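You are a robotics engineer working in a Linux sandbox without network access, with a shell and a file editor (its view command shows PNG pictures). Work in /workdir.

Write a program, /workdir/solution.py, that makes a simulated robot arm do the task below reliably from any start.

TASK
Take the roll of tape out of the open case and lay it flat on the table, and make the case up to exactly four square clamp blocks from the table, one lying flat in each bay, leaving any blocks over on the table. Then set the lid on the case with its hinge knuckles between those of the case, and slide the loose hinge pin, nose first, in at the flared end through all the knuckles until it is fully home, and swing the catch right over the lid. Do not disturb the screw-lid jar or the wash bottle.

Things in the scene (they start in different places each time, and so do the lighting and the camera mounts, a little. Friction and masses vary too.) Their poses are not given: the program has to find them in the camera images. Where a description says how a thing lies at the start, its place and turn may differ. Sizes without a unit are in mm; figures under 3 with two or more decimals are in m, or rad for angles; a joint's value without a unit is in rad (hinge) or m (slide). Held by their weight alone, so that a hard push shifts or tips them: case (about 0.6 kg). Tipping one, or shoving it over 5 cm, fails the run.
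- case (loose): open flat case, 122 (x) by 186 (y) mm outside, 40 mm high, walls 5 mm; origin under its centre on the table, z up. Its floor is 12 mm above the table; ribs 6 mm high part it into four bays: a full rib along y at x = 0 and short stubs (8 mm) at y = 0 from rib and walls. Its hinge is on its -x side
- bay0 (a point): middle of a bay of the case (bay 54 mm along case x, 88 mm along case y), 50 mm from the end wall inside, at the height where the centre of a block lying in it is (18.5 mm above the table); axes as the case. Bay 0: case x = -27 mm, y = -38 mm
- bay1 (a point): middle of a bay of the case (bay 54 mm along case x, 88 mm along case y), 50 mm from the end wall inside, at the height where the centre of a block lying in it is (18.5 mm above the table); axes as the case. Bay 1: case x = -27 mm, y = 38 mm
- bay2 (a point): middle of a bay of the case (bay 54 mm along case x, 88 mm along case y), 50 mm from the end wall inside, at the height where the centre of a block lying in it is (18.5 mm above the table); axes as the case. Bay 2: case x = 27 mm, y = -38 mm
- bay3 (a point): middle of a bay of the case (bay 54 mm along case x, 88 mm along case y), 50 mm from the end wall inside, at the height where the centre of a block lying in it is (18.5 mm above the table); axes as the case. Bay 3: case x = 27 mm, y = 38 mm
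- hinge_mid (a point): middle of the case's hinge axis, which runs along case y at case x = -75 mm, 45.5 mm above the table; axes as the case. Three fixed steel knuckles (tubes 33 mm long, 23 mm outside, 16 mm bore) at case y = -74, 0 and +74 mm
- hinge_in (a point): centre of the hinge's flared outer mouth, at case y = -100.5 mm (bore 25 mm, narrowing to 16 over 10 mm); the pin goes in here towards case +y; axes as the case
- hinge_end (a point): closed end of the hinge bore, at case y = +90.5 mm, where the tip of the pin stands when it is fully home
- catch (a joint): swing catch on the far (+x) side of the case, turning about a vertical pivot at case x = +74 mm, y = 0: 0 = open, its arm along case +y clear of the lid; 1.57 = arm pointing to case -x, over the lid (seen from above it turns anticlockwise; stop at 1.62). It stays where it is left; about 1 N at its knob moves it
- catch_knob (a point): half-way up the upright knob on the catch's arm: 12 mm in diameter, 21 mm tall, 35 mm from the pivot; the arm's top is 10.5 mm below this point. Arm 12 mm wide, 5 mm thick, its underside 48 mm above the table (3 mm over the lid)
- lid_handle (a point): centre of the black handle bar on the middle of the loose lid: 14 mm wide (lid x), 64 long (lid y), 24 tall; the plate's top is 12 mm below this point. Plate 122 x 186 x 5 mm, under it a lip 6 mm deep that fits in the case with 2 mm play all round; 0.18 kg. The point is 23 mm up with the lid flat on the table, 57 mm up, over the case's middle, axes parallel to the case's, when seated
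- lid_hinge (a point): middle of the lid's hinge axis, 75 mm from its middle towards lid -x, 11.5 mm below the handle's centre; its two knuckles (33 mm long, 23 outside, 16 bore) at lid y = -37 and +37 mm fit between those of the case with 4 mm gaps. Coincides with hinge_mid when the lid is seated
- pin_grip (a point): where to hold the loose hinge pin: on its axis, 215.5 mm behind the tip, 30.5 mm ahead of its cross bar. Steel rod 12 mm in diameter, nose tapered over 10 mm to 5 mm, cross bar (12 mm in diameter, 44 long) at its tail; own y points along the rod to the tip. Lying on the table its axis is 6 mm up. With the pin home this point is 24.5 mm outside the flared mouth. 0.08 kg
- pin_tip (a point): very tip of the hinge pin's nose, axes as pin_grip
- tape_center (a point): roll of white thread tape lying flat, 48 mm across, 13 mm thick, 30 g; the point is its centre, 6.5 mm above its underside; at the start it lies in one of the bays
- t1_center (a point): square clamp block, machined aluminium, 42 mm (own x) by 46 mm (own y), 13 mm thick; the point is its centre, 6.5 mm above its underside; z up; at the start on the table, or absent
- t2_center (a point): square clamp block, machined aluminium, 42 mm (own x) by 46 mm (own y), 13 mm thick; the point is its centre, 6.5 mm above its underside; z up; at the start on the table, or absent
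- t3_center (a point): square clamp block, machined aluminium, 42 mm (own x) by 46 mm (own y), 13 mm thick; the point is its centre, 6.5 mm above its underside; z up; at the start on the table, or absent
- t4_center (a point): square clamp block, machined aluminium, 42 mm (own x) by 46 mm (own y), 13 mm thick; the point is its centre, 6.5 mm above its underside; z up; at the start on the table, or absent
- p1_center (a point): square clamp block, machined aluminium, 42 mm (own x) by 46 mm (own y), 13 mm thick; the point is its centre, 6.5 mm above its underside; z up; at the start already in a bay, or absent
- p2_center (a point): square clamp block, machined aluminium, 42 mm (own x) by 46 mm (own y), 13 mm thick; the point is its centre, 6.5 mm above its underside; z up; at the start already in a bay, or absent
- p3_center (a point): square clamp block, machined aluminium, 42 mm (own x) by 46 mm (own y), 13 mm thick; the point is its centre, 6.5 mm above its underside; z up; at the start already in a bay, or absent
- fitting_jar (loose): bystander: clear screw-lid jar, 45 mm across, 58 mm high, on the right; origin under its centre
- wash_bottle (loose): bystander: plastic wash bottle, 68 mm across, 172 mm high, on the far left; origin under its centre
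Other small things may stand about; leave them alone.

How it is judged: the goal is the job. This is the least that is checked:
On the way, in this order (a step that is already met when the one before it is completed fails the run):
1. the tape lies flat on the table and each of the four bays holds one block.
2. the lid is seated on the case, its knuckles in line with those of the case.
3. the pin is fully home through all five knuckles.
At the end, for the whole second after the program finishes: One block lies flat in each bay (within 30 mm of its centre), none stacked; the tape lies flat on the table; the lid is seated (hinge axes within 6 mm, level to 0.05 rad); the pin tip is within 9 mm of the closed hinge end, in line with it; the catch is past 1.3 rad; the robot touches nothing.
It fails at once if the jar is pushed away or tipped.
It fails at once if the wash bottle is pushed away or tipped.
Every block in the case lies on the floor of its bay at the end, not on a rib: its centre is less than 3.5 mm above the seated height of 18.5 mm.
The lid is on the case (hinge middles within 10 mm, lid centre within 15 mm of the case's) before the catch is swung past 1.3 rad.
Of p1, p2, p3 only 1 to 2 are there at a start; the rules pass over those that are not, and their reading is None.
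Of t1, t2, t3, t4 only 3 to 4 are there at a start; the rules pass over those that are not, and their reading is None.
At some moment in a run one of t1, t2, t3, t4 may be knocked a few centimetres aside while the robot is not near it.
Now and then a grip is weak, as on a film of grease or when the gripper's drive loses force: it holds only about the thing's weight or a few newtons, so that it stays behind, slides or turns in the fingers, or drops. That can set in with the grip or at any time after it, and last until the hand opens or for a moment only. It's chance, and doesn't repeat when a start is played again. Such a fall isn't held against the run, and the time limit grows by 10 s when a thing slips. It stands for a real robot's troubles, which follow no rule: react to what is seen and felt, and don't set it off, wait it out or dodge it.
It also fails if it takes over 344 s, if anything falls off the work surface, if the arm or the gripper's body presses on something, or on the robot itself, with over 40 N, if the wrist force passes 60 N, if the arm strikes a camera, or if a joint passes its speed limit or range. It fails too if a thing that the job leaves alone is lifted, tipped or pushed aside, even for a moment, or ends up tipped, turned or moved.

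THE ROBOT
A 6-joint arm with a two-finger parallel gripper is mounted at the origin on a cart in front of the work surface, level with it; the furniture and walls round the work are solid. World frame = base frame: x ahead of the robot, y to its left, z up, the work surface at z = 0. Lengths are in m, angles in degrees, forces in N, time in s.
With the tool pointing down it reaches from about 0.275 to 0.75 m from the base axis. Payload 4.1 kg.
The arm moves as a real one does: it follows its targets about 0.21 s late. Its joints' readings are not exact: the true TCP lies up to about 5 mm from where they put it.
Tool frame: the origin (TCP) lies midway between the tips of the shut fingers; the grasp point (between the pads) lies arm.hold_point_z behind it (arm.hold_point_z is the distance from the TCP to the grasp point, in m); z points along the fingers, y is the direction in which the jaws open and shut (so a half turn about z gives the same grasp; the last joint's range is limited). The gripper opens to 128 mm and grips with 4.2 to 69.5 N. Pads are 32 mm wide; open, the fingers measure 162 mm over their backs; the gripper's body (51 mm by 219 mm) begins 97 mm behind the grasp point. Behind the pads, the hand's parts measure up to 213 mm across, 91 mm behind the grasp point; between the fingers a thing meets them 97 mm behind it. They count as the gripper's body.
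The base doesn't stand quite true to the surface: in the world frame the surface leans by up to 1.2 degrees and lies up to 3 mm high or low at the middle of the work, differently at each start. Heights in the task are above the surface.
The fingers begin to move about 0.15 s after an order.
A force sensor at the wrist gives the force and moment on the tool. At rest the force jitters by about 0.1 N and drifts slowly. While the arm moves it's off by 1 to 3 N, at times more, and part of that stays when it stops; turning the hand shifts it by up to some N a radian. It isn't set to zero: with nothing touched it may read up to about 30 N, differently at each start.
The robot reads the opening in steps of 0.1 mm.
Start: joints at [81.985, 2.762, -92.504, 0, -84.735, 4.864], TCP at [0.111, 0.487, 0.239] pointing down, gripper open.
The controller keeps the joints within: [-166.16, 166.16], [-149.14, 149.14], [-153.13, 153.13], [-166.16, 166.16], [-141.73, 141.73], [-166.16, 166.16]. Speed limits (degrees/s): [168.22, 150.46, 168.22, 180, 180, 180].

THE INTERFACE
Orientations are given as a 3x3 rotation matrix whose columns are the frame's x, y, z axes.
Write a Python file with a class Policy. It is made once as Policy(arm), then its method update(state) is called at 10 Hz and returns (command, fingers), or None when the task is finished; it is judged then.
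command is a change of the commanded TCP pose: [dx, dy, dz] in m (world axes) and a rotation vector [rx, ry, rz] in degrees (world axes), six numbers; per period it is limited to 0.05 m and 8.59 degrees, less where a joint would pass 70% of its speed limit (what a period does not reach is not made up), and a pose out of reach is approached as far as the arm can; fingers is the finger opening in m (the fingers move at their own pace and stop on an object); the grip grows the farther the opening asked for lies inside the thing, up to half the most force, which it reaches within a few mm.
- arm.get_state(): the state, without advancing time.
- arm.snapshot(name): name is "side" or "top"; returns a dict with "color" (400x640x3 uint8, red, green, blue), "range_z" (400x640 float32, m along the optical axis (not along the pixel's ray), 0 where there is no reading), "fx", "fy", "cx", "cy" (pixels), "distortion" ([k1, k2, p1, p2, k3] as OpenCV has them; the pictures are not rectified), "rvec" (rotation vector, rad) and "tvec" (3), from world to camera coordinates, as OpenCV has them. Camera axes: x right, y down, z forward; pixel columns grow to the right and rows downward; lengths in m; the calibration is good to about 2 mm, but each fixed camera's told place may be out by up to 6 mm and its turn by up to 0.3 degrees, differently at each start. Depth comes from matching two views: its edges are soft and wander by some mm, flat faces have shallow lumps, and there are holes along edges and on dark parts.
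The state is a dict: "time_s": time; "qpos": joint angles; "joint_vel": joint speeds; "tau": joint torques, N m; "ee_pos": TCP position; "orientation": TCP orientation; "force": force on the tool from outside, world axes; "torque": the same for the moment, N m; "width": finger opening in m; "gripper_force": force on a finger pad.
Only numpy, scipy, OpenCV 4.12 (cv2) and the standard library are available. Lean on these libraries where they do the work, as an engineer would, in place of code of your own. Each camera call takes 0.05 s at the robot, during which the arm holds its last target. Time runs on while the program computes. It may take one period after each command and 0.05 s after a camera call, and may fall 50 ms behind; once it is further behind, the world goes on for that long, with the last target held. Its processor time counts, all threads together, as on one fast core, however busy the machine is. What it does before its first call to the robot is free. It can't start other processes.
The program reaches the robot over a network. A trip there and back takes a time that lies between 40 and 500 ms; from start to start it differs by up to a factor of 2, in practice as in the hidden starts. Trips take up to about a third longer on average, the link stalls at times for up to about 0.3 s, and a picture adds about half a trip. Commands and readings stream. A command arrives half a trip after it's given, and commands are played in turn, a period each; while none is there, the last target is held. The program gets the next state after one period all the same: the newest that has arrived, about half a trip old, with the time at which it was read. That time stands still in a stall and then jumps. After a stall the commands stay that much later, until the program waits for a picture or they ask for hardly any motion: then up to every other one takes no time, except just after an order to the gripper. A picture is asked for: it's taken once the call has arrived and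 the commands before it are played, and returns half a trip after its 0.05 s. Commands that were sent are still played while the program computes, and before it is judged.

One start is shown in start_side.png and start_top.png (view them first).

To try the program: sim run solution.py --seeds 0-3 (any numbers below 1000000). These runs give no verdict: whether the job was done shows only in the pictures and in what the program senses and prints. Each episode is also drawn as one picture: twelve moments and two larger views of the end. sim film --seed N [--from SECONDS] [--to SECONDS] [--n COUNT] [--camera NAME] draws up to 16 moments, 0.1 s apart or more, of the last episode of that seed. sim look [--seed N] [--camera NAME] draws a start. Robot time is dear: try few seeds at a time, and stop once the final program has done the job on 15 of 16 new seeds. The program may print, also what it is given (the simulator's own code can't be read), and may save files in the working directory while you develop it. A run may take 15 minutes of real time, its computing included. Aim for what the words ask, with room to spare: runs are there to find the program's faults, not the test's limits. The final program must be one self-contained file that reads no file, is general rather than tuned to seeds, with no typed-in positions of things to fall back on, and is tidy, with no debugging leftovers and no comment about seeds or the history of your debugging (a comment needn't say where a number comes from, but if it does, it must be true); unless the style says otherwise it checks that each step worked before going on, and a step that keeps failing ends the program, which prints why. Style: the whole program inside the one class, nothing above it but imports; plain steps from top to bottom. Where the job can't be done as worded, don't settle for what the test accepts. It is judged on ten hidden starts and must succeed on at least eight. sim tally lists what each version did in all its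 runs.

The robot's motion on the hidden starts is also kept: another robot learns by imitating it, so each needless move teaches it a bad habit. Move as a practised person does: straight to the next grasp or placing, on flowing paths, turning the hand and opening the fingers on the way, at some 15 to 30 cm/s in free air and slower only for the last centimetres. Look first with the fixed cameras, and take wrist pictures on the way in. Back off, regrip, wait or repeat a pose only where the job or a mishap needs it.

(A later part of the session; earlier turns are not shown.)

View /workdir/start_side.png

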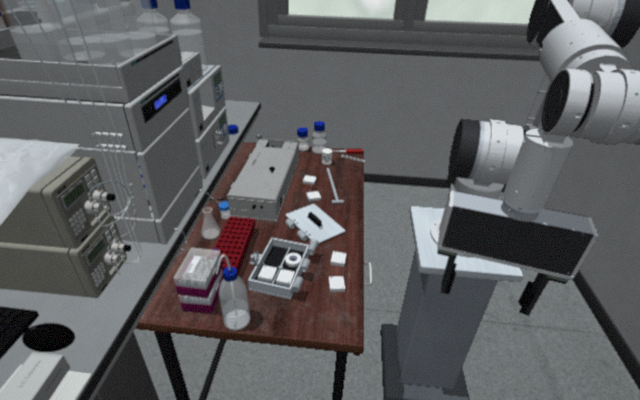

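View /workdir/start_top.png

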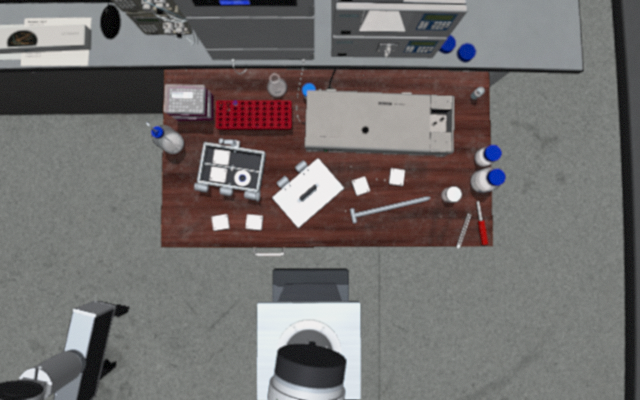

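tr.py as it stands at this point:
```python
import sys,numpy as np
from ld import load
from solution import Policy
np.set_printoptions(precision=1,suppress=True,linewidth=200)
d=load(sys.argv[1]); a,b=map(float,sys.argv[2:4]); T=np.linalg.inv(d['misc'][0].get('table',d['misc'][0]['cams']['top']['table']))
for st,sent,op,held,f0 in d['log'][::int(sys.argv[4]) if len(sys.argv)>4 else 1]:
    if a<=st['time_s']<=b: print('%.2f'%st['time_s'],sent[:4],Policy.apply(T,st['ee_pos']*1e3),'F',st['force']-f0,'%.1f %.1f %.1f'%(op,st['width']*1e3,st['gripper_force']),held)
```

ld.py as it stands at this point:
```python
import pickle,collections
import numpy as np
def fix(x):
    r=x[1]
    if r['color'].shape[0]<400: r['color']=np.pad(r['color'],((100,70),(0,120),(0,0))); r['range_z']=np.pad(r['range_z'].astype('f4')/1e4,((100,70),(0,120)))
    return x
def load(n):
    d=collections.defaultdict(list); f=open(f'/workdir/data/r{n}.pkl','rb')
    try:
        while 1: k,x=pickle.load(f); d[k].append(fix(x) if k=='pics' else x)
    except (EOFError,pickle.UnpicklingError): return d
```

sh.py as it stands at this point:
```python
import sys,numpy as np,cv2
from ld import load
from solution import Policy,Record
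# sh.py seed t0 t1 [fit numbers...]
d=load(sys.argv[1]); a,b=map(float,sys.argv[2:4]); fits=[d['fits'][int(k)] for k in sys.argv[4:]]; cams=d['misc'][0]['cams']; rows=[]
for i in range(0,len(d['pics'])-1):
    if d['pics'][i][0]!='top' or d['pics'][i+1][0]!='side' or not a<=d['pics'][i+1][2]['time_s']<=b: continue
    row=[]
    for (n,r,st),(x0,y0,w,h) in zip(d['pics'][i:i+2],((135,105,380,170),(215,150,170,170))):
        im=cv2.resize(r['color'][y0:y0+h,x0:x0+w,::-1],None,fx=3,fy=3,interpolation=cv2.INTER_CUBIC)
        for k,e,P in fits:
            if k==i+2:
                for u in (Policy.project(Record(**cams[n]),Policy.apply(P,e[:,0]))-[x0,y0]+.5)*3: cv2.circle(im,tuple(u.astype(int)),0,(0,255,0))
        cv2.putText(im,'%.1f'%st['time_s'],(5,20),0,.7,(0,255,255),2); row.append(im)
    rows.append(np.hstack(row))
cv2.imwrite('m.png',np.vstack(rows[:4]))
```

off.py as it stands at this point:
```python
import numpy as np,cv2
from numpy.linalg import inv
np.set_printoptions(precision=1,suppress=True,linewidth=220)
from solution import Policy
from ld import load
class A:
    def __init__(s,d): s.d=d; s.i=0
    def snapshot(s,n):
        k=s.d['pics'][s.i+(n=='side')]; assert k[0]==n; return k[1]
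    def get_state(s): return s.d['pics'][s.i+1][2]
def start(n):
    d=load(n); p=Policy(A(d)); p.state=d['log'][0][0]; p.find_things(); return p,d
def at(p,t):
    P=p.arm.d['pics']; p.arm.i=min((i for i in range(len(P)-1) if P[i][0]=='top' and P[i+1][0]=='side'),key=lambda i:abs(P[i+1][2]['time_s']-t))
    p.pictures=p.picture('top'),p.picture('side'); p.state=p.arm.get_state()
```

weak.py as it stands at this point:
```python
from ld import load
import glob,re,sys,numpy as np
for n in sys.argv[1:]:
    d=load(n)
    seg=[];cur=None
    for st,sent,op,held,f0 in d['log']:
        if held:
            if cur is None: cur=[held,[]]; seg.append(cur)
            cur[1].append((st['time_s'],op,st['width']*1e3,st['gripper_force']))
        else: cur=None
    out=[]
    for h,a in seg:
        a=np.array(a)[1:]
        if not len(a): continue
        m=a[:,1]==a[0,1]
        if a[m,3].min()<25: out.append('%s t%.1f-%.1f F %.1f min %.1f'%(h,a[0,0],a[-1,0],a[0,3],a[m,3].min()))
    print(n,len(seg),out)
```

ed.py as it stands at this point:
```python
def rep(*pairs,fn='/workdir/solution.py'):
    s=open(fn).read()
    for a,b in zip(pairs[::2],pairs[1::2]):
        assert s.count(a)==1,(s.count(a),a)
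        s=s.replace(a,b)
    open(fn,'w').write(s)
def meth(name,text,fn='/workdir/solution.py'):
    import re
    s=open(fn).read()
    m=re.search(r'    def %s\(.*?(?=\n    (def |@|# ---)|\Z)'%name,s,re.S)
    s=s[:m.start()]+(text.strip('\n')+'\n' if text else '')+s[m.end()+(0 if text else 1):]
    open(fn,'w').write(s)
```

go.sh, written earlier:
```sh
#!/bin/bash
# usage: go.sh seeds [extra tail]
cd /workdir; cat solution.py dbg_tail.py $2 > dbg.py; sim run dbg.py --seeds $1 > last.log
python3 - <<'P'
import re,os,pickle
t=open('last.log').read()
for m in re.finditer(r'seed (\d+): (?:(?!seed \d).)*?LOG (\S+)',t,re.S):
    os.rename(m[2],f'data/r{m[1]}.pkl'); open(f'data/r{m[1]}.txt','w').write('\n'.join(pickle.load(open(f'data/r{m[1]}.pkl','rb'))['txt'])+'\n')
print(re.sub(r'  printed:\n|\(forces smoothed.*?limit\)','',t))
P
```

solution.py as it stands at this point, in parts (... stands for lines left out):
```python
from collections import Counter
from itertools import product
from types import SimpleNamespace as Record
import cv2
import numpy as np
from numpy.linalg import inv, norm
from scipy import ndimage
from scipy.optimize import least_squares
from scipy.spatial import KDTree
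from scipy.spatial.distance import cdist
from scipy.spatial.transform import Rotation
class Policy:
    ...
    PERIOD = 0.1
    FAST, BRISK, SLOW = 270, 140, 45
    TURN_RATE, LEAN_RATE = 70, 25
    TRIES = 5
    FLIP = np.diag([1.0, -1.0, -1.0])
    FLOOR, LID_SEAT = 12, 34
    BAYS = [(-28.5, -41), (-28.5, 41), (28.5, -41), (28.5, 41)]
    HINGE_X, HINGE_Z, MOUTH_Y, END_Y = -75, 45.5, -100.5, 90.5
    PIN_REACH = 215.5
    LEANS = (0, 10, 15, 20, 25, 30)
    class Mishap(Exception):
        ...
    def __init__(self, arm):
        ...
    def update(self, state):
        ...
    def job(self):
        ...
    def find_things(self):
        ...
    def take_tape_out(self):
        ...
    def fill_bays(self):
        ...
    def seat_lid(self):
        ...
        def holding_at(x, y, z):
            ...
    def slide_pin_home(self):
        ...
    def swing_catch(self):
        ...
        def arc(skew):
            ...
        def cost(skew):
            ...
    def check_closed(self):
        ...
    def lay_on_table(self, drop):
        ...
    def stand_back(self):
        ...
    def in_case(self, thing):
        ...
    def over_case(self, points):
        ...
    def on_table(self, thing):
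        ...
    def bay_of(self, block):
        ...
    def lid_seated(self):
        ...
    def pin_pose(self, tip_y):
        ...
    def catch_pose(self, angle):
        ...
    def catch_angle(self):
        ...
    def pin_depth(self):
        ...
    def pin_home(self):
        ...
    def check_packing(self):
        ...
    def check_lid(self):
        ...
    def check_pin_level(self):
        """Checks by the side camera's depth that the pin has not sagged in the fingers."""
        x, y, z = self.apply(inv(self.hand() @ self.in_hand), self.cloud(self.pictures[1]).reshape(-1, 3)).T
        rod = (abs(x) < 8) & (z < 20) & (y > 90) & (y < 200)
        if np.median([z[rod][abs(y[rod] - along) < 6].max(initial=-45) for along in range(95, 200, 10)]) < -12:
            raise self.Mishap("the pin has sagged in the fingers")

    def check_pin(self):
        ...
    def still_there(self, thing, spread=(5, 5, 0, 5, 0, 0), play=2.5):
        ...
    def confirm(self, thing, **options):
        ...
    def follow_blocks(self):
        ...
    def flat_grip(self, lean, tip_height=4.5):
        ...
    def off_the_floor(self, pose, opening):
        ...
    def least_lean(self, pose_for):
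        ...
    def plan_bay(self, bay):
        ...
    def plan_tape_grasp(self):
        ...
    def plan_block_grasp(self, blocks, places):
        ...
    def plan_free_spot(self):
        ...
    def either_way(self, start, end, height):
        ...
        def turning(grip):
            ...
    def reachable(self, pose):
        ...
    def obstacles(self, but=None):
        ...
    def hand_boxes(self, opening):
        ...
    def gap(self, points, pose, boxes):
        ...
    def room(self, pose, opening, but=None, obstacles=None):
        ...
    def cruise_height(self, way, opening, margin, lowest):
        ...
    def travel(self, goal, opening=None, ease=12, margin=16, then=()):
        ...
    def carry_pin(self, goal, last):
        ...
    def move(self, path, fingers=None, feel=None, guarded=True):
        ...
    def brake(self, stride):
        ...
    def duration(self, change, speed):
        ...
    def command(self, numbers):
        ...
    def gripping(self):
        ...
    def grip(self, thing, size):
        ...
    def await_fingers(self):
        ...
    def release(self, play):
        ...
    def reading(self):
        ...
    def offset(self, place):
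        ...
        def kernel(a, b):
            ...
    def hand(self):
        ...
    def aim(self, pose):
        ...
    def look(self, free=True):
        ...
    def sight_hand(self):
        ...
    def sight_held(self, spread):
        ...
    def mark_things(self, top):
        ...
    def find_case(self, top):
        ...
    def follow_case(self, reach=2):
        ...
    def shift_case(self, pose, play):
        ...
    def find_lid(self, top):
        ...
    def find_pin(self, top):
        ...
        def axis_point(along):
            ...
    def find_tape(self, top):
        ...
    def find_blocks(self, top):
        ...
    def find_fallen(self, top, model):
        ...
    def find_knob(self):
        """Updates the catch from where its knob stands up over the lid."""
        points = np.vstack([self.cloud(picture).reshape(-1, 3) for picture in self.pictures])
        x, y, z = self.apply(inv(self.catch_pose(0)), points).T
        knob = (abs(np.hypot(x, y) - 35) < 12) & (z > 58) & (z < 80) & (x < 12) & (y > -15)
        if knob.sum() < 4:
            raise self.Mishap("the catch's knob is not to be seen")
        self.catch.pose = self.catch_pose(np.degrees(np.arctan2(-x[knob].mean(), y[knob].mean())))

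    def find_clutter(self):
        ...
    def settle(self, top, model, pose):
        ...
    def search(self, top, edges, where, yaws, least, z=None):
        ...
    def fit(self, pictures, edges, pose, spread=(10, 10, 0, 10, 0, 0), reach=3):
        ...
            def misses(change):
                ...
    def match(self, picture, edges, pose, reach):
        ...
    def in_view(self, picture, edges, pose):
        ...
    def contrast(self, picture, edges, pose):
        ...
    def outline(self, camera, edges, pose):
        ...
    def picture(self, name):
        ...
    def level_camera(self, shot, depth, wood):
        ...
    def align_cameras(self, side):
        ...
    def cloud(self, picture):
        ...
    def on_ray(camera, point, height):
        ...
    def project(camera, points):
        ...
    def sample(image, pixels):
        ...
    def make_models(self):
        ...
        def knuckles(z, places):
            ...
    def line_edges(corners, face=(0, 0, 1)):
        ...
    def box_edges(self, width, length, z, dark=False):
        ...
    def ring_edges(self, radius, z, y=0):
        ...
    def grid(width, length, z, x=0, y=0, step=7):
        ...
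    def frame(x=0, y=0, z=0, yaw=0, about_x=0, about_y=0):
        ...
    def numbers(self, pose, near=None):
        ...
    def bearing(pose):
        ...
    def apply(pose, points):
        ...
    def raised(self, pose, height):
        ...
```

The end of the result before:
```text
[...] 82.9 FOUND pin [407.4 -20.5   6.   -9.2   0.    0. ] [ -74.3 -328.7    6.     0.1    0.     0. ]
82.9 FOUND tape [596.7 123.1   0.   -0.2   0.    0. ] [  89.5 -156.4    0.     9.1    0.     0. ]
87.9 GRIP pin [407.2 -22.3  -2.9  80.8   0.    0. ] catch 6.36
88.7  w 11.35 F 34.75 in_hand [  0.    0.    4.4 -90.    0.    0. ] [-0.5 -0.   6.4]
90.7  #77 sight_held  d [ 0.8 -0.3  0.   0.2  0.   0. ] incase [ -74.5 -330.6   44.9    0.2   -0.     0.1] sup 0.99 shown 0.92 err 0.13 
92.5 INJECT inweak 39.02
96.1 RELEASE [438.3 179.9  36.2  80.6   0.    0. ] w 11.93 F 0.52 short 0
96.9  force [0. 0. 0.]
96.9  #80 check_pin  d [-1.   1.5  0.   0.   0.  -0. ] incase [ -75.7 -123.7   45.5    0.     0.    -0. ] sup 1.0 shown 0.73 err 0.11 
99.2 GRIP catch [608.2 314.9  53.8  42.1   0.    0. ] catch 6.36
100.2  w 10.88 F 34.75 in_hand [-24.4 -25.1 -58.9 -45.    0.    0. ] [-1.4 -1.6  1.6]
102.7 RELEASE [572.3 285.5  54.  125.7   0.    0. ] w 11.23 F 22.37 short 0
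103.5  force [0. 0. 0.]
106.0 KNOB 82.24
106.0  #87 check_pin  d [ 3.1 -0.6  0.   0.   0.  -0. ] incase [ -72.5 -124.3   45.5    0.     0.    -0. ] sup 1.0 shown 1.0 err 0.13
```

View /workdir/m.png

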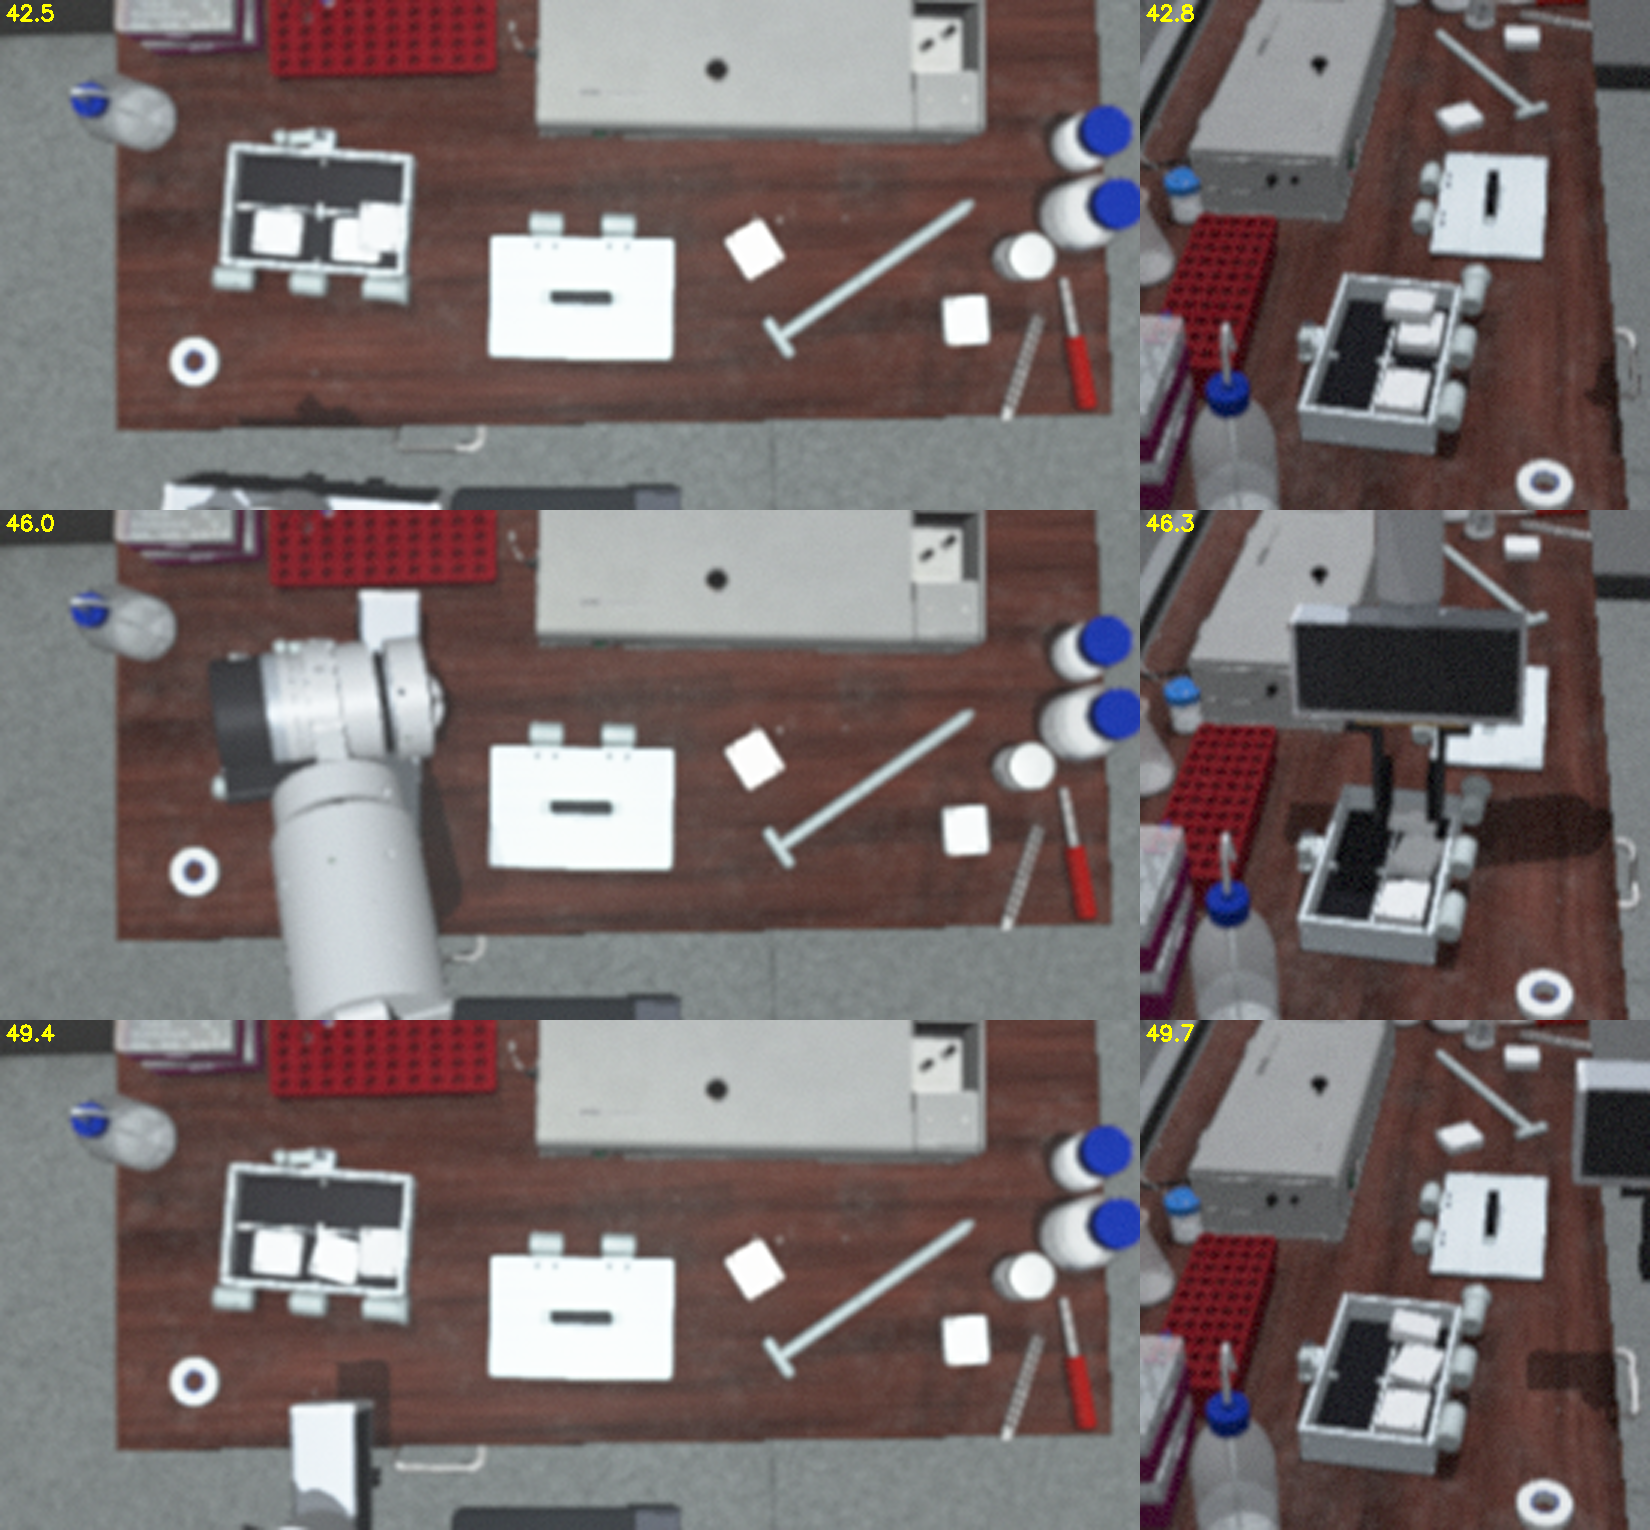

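```bash
cd /workdir && python3 tr.py 13 45.2 47.3; python3 - <<'P'
from ld import load
d=load(13)
for e in d['ev']:
    if e[0]=='get' and 45.5<e[1]['time_s']<47: print(e[1]['time_s'],e[1]['width'],e[1]['gripper_force'])
P
tail -22 data/r15.txt; python3 sh.py 14 104.5 108
```

View /workdir/m.png

```text
45.20 [524.7 176.2  28.  -89.9] [522.8 175.7  53.2] F [ 1.6 -0.8  0.1] 50.0 50.0 0.0 
45.30 [524.7 176.2  26.5 -89.9] [523.3 176.   45.5] F [ 1.4 -0.7 -0.1] 50.0 50.0 0.0 
45.40 [524.7 176.2  26.  -89.9] [523.6 176.2  39.7] F [ 0.9 -0.2  0.5] 50.0 50.0 0.0 
45.50 [524.7 176.2  26.  -89.9] [524.3 176.4  35.3] F [ 1.7 -0.8  0.3] 50.0 50.0 0.0 
45.61 [524.7 176.2  26.  -89.9] [524.6 176.5  31.3] F [ 1.1 -0.6  0.1] 36.0 50.0 0.0 
45.70 [524.7 176.2  26.  -89.9] [524.5 176.4  28.7] F [ 1.6 -0.3  0.2] 36.0 50.0 0.0 
46.44 [524.7 176.2  26.  -89.9] [524.6 176.2  25.9] F [ 1.6 -0.3  0.5] 50.0 36.0 0.1 
46.54 [524.7 176.2  26.  -89.9] [524.6 176.2  25.9] F [ 1.4 -0.5  0.7] 50.0 36.0 0.1 
46.63 [524.7 176.2  26.  -89.9] [524.6 176.2  25.9] F [ 1.6 -0.4  0.7] 50.0 36.0 0.1 
46.74 [524.7 176.2  26.  -89.9] [524.6 176.2  25.9] F [ 1.6 -0.4  0.6] 50.0 36.0 0.1 
46.83 [524.7 176.2  26.2 -89.9] [524.6 176.2  25.9] F [ 1.5 -0.7  0.6] 50.0 41.9 0.0 
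46.94 [524.7 176.2  27.8 -89.9] [524.6 176.1  25.9] F [ 1.5 -0.6  0.5] 50.0 49.1 0.0 
47.04 [524.7 176.2  32.7 -89.9] [524.6 176.1  25.9] F [ 1.5 -0.7  0.5] 50.0 49.8 0.0 
47.13 [524.7 176.2  41.8 -89.9] [524.6 176.1  25.9] F [ 1.6 -0.6  0.6] 50.0 50.0 0.0 
47.23 [524.8 176.2  54.2 -89.9] [524.6 176.1  25.9] F [ 1.5 -0.5  0.5] 50.0 50.0 0.0 
46.0333 0.040014 0.0
46.3417 0.036036 0.056781995313031075
88.7  #75 sight_hand  d [-0.2  0.1 -0.4 -0.   0.   0. ] incase [ -74.2 -328.9    1.6   90.    -0.    -0. ] sup 0.98 shown 0.89 err 0.15 [0.3 0.4 0.4]
88.7  w 11.35 F 34.75 in_hand [  0.    0.    4.4 -90.    0.    0. ] [-0.5 -0.   6.4]
90.7  #76 sight_hand  d [-0.5 -0.  -0.8 -0.   0.   0. ] incase [ -75.3 -330.7   39.9   90.     0.1    0. ] sup 0.99 shown 0.87 err 0.16 [0.3 0.4 0.4]
90.7  #77 sight_held  d [ 0.8 -0.3  0.   0.2  0.   0. ] incase [ -74.5 -330.6   44.9    0.2   -0.     0.1] sup 0.99 shown 0.92 err 0.13 
92.5 INJECT inweak 39.02
96.1 RELEASE [438.3 179.9  36.2  80.6   0.    0. ] w 11.93 F 0.52 short 0
96.9  #78 sight_hand  d [-0.9 -0.1 -0.7 -0.   0.   0. ] incase [ -75.5 -125.4   40.8   89.8   -0.    -0. ] sup 0.88 shown 0.9 err 0.2 [0.3 0.4 0.4]
96.9  force [0. 0. 0.]
96.9  #79 follow_case  d [0.6 0.3 0.  0.2 0.  0. ] incase [ 0.6  0.3 34.   0.2  0.   0. ] sup 0.9 shown 1.49 err 0.23 
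96.9  #80 check_pin  d [-1.   1.5  0.   0.   0.  -0. ] incase [ -75.7 -123.7   45.5    0.     0.    -0. ] sup 1.0 shown 0.73 err 0.11 
99.2 GRIP catch [608.2 314.9  53.8  42.1   0.    0. ] catch 6.36
100.2  #81 sight_hand  d [-0.6  0.7 -0.2  0.1  0.   0. ] incase [69.2 34.6 58.9 51.4 -0.   0. ] sup 0.88 shown 1.04 err 0.32 [0.3 0.4 0.4]
100.2  w 10.88 F 34.75 in_hand [-24.4 -25.1 -58.9 -45.    0.    0. ] [-1.4 -1.6  1.6]
102.7 RELEASE [572.3 285.5  54.  125.7   0.    0. ] w 11.23 F 22.37 short 0
103.5  #82 sight_hand  d [-0.6 -0.4 -0.2 -0.2  0.   0. ] incase [ 39.8   0.2  58.5 134.9  -0.   -0. ] sup 0.98 shown 0.88 err 0.15 [0.3 0.4 0.4]
103.5  force [0. 0. 0.]
106.0  #83 sight_hand  d [-0.6 -0.4 -1.  -0.   0.   0. ] incase [  9.9  -0.2 137.9 135.    0.    0. ] sup 0.97 shown 0.89 err 0.16 [0.3 0.3 0.3]
106.0  #84 follow_case  d [0.4 0.8 0.  0.8 0.  0. ] incase [ 0.4  0.8 34.   0.8  0.   0. ] sup 0.86 shown 1.57 err 0.17 
106.0  #85 still_there lid d [ 0.1 -0.1 -0.9 -0.2 -0.5  0.6] incase [ 0.6  0.7 33.1  0.6 -0.5  0.6] sup 0.86 shown 1.57 err 0.14 
106.0 KNOB 82.24
106.0  #86 follow_case  d [0.4 0.8 0.  0.8 0.  0. ] incase [ 0.4  0.8 34.   0.8  0.   0. ] sup 0.86 shown 1.57 err 0.17 
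106.0  #87 check_pin  d [ 3.1 -0.6  0.   0.   0.  -0. ] incase [ -72.5 -124.3   45.5    0.     0.    -0. ] sup 1.0 shown 1.0 err 0.13
```

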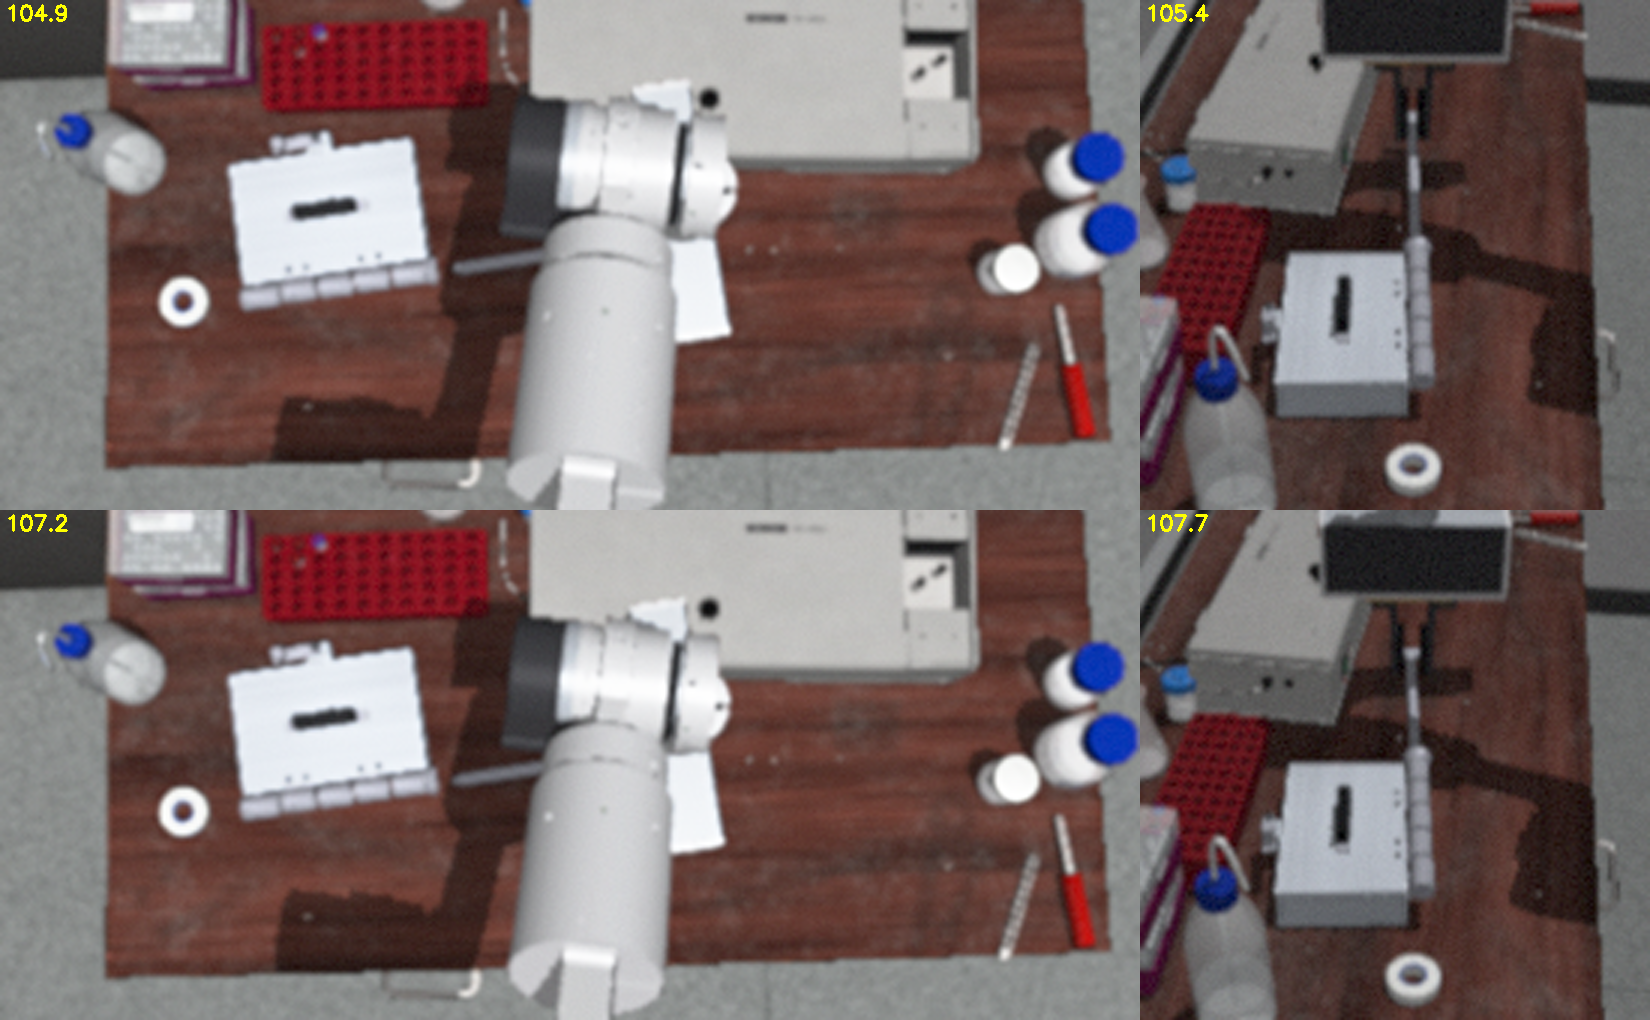

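```bash
cd /workdir && for n in 13 14 15; do cp data/r$n.pkl data/r93$n.pkl; cp data/r$n.txt data/r93$n.txt; done; cat > t9.py <<'P'
from off import *
import sys,re
for n in sys.argv[1:]:
    p,d=start(n)
    for l in d['txt']:
        m=re.match(r'(\S+)\s+#(\d+) sight_held',l)
        if m and len(d['fits'][int(m[2])][1])==len(p.pin_model.edges) and '-74' in l or m and ' -75.' in l:
            at(p,float(m[1])); P=d['fits'][int(m[2])][2]
            print(n,m[1],l[l.index('sup'):])
            for pic in p.pictures:
                x,y,z=p.apply(inv(P),p.cloud(pic).reshape(-1,3)).T
                rod=(abs(x)<8)&(z<20)
                print('   ',np.array([z[rod][abs(y[rod]-a)<6].max(initial=-99) for a in range(35,215,10)]).round().astype(int))
P
OMP_NUM_THREADS=1 python3 t9.py 0 1 2 3 5 6 7 8 14 15
```

```text
0 47.0 sup 0.99 shown 1.2 err 0.15 
    [-99 -99 -99 -99 -99 -99 -99 -99 -99  -5   7   1   1   1  -1  -1  -2  -2]
    [-2  3  0  2  3  0 -6 -1 -1 -1 -2 -2  0  0  5  5  7  7]
1 64.6 sup 0.97 shown 1.23 err 0.17 
    [-99 -99 -99 -99 -99 -99 -99 -99 -99   3   4   3   0   1   1   3  -2  -2]
    [ 2  3  5  5  1  3  4  4  2  3  4  1  1  1  1  0 -2  1]
3 50.5 sup 0.99 shown 1.05 err 0.15 
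    [-99 -99 -99 -99 -99 -99 -99 -99 -99 -99 -99 -99 -99 -99  12   3   3  -3]
    [ 3  3 -1 -3 -5  1  1 -4 -1  1 -1  3 -1 -1  2  3 -1 -3]
5 56.2 sup 0.98 shown 0.95 err 0.18 
    [-99 -99 -99 -99 -99 -99 -99 -99 -99 -99 -99 -99 -99 -99 -99 -99 -99 -99]
    [3 5 4 2 1 1 1 1 3 3 5 1 0 1 3 5 3 4]
8 51.0 sup 0.98 shown 1.15 err 0.14 
    [-99 -99 -99 -99 -99 -99 -99 -99 -99 -99   8   8   9   4  -4   1   1  -2]
    [ 8  8  1 -2 -2  3  5  5  4 -2 -5 -5 -2  1  2  2 -1  5]
14 91.2 sup 0.22 shown 1.22 err 0.54 
    [-99 -99 -99 -99 -99 -99 -99 -99 -99   2 -32 -42 -44 -43 -40 -41 -41 -41]
    [-45 -44 -44 -45 -45 -45 -44 -44 -45 -44 -43 -41 -99 -28 -28 -99 -99   3]
14 105.4 sup 0.96 shown 1.24 err 0.33 
    [-99 -99 -99 -99 -99 -99 -99 -99 -99  10 -13 -19 -20 -19 -19 -21 -21 -22]
    [ -6  -7  -7  -7  -5 -13  -9 -17 -20 -19 -19 -16 -20 -19 -19 -14 -99  -1]
14 119.2 sup 0.97 shown 1.16 err 0.19 
    [-99 -99 -99 -99 -99 -99 -99 -99 -99  10   1  -2  -1   2   5   4   1  -4]
    [ 1  4  2  2  2  0  0 -2  2  3 -2 -3 -4 -3 -3 -1  1  1]
15 78.7 sup 0.95 shown 0.93 err 0.12 
    [-99 -99 -99 -99 -99 -99 -99 -99 -99 -99 -99 -99 -99 -99 -99 -99 -99  -9]
    [ -5  -6  -9 -11 -13 -15 -16 -20 -20 -21 -23 -25 -25 -27 -29 -24 -25 -33]
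15 90.7 sup 0.99 shown 0.92 err 0.13 
    [-99 -99 -99 -99 -99 -99 -99 -99 -99 -99 -99 -99 -99 -99 -99 -99 -99 -99]
    [ 5  4  4  4  6  6  5  4  4  3 -1  2  3  3  2  2  2  2]
```

```bash
cd /workdir && python3 tr.py 14 102.4 105.6; python3 weak.py 13 14 15; python3 sh.py 15 105 107
```

View /workdir/pics/film_36_15.png

```text
102.72 [ 463.5 -259.6    0.2 -105.3] [ 463.7 -259.8   -1.3] F [0.4 0.7 6.7] 4.0 11.3 34.7 pin
102.82 [ 463.5 -259.6    5.1 -105.3] [ 463.6 -259.8   -1.3] F [0.2 0.5 6.6] 4.0 11.3 34.7 pin
102.91 [ 463.8 -259.    13.9 -105.2] [ 463.6 -259.8   -1.3] F [0.2 0.6 6.7] 4.0 11.3 34.7 pin
103.03 [ 465.6 -255.3   24.1 -104.9] [ 463.6 -259.8   -1.3] F [0.3 0.6 6.6] 4.0 11.3 34.7 pin
103.12 [ 470.4 -245.4   32.3 -103.9] [ 463.6 -259.8   -1.3] F [0.3 0.6 6.7] 4.0 11.3 34.7 pin
103.22 [ 478.7 -228.5   36.5 -102.2] [ 463.4 -259.7   -1.2] F [ 0.6 -0.4 -0.5] 4.0 11.3 34.7 pin
103.33 [ 489.9 -206.6   37.7  -99.7] [ 461.8 -259.     0.8] F [-0.5 -0.1 -1.7] 4.0 11.3 34.7 pin
103.40 [ 502.6 -183.1   37.7  -96.5] [ 461.5 -258.8    5. ] F [-0.  -0.5 -1.3] 4.0 11.3 34.7 pin
103.53 [ 515.8 -161.2   37.7  -92.6] [ 464.1 -257.4   16.8] F [-1.4 -1.5 -0.9] 4.0 11.3 34.7 pin
103.62 [ 527.8 -143.2   37.7  -88.5] [ 468.5 -252.1   26.7] F [-0.1 -1.5 -0.8] 4.0 11.3 34.7 pin
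103.72 [ 536.3 -130.8   37.7  -85.1] [ 474.3 -241.7   33.2] F [-0.3 -0.3  0.2] 4.0 11.3 34.7 pin
103.83 [ 540.3 -123.6   37.7  -83.2] [ 483.5 -222.6   37. ] F [-0.2 -1.5  0.1] 4.0 11.3 34.7 pin
103.92 [ 541.2 -120.    37.7  -82.6] [ 494.4 -201.3   38.6] F [ 0.7 -0.3 -0.7] 4.0 11.3 34.7 pin
104.03 [ 541.1 -118.4   37.7  -82.6] [ 506.7 -179.1   39.3] F [-0.5  0.7 -0.5] 4.0 11.3 34.7 pin
104.12 [ 541.1 -117.9   37.7  -82.6] [ 519.  -158.6   39.4] F [0.7 1.1 0.1] 4.0 11.3 34.7 pin
104.22 [ 541.  -117.8   37.7  -82.6] [ 528.8 -143.2   39.1] F [ 0.3  0.4 -0.1] 4.0 11.3 34.7 pin
104.33 [ 541.  -117.8   37.7  -82.6] [ 536.5 -130.7   38.4] F [ 0.4  0.7 -0.1] 4.0 11.3 34.7 pin
104.41 [ 540.9 -117.9   37.7  -82.6] [ 539.1 -125.2   37.7] F [1.3 0.5 0.2] 4.0 11.3 34.8 pin
105.48 [ 540.9 -117.9   36.9  -82.6] [ 540.9 -117.9   37.8] F [0.  0.  0.2] 4.0 11.2 34.8 pin
105.58 [ 540.9 -117.9   34.4  -82.6] [ 540.8 -117.9   37.6] F [ 0.2 -0.1  0.3] 4.0 11.2 34.7 pin
13 5 ['tape t7.1-7.8 F 34.8 min 0.0', 'block t22.1-23.0 F 34.7 min 0.0']
14 13 ['tape t8.0-8.8 F 34.9 min 0.0', 'block t24.3-25.3 F 34.7 min 0.0', 'lid t65.3-66.5 F 34.8 min 0.0', 'pin t87.5-92.3 F 34.7 min 0.0']
15 11 ['tape t7.2-8.0 F 34.8 min 0.0', 'block t23.0-23.8 F 34.7 min 0.0', 'lid t55.3-56.3 F 34.8 min 0.0', 'pin t75.4-79.8 F 34.7 min 0.3', 'pin t88.8-96.0 F 34.7 min 0.5']
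```

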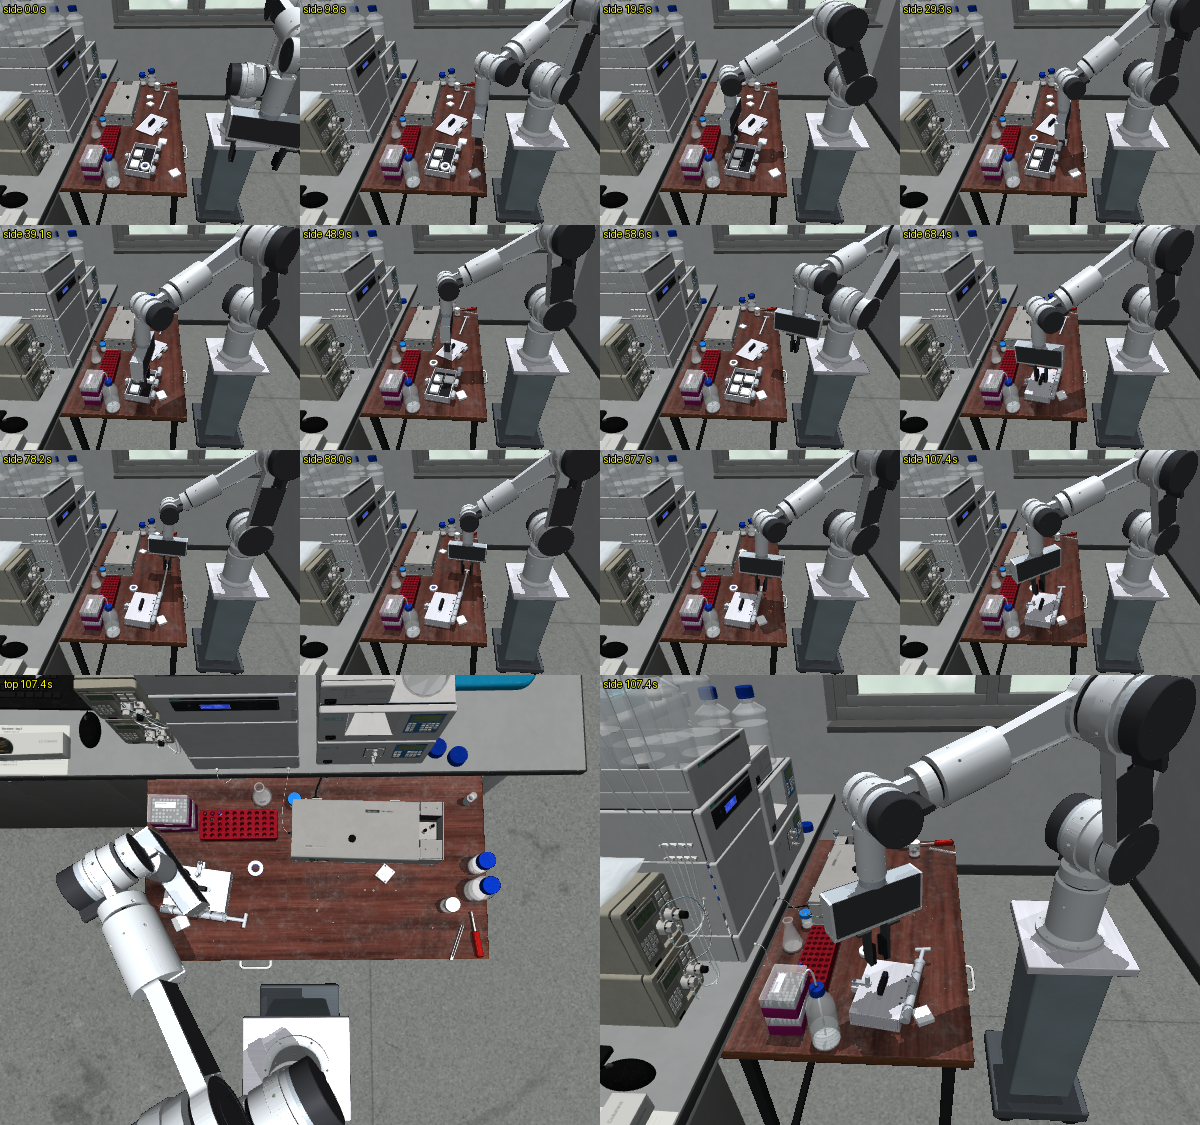

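```bash
cd /workdir && grep KNOB data/r{5,6,7,8,14,15}.txt; cat > t10.py <<'P'
from off import *
import sys,re
for n in sys.argv[1:]:
    p,d=start(n); at(p,1e3)
    out=[]
    for pic in p.pictures:
        x,y,z=p.apply(inv(p.catch_pose(0)),p.cloud(pic).reshape(-1,3)).T
        for lo in (58,64):
            knob=(abs(np.hypot(x,y)-35)<12)&(z>lo)&(z<80)&(x<12)&(y>-15)
            out.append((int(knob.sum()),round(float(np.degrees(np.arctan2(-x[knob].mean(),y[knob].mean()))),1),round(float(np.median(np.degrees(np.arctan2(-x[knob],y[knob])))),1)))
    print(n,out)
P
OMP_NUM_THREADS=1 python3 t10.py 5 6 7 8 14 15 2>/dev/null
```

```text
data/r5.txt:72.6 KNOB 89.63
data/r6.txt:78.8 KNOB 92.0
data/r7.txt:61.9 KNOB 87.49
data/r8.txt:66.2 KNOB 95.9
data/r14.txt:95.9 KNOB 8.23
data/r14.txt:110.2 KNOB 5.44
data/r14.txt:136.4 KNOB 91.84
data/r15.txt:82.9 KNOB 6.36
data/r15.txt:106.0 KNOB 82.24
5 [(11, 87.5, 90.7), (7, 84.4, 89.3), (18, 95.5, 97.6), (7, 96.9, 97.2)]
6 [(10, 73.9, 76.1), (5, 78.6, 84.0), (30, 92.6, 90.3), (15, 94.1, 92.2)]
7 [(24, 69.0, 80.0), (14, 74.0, 78.4), (22, 91.3, 89.1), (7, 91.0, 89.4)]
8 [(0, nan, nan), (0, nan, nan), (21, 95.8, 95.2), (7, 96.4, 95.8)]
14 [(9, 89.0, 89.4), (5, 88.4, 88.4), (14, 91.4, 87.4), (4, 90.0, 88.3)]
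15 [(21, 73.6, 80.1), (8, 67.8, 67.6), (21, 92.7, 88.8), (9, 91.4, 87.7)]
```

```bash
cd /workdir && python3 - <<'P'
from ed import *
rep('np.degrees(np.arctan2(-x[knob].mean(), y[knob].mean()))','np.degrees(np.median(np.arctan2(-x[knob], y[knob])))',
'range(95, 200, 10)]) < -12','range(95, 200, 10)]) < -6')
P
mk(){ (echo "PLAN=$1"; cat inj0.py) > inj.py; }
mk "{'lid':[('drop',1.3,3.2)],'pin':[('drop',.9,1.6),('indrop',15,110)],'catch':[('drop',.6,1.6)]}"; ./go.sh 16-18 inj.py
```

```text
seed 16: stopped at 30.70 s: the force at the wrist passed 60 N (30.7 s, 0.57 s of it while the program computed)
  peaks : {'wrist_N': 62.27, 'joint_speed': 0.43}
    LOG data/run_0.016930.pkl
    fill_bays: the hand met something on its way
      at 29.675
seed 17: stopped at 71.90 s: the force at the wrist passed 60 N (71.9 s, 1.15 s of it while the program computed)
  peaks : {'wrist_N': 60.4, 'joint_speed': 0.46}
    LOG data/run_0.004847.pkl
    seat_lid: the lid slipped out of the fingers
      at 36.4
    slide_pin_home: the pin slipped out of the fingers
      at 59.7
    slide_pin_home: the pin has sagged in the fingers
      at 70.6583
seed 18: stopped at 80.36 s: the force at the wrist passed 60 N (80.36 s, 1.81 s of it while the program computed)
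  peaks : {'wrist_N': 61.52, 'joint_speed': 0.55}
    LOG data/run_0.000500.pkl
    fill_bays: a block is not where it was left
      at 10.4
    seat_lid: the lid slipped out of the fingers
      at 33.325
    slide_pin_home: the pin slipped out of the fingers
      at 54.25
    slide_pin_home: the pin slipped out of the fingers
      at 67.8333
    slide_pin_home: the pin jams
      at 79.35
seed 16 drawn, picture: /workdir/pics/film_39_16.png
seed 17 drawn, picture: /workdir/pics/film_39_17.png
seed 18 drawn, picture: /workdir/pics/film_39_18.png
3 run
```

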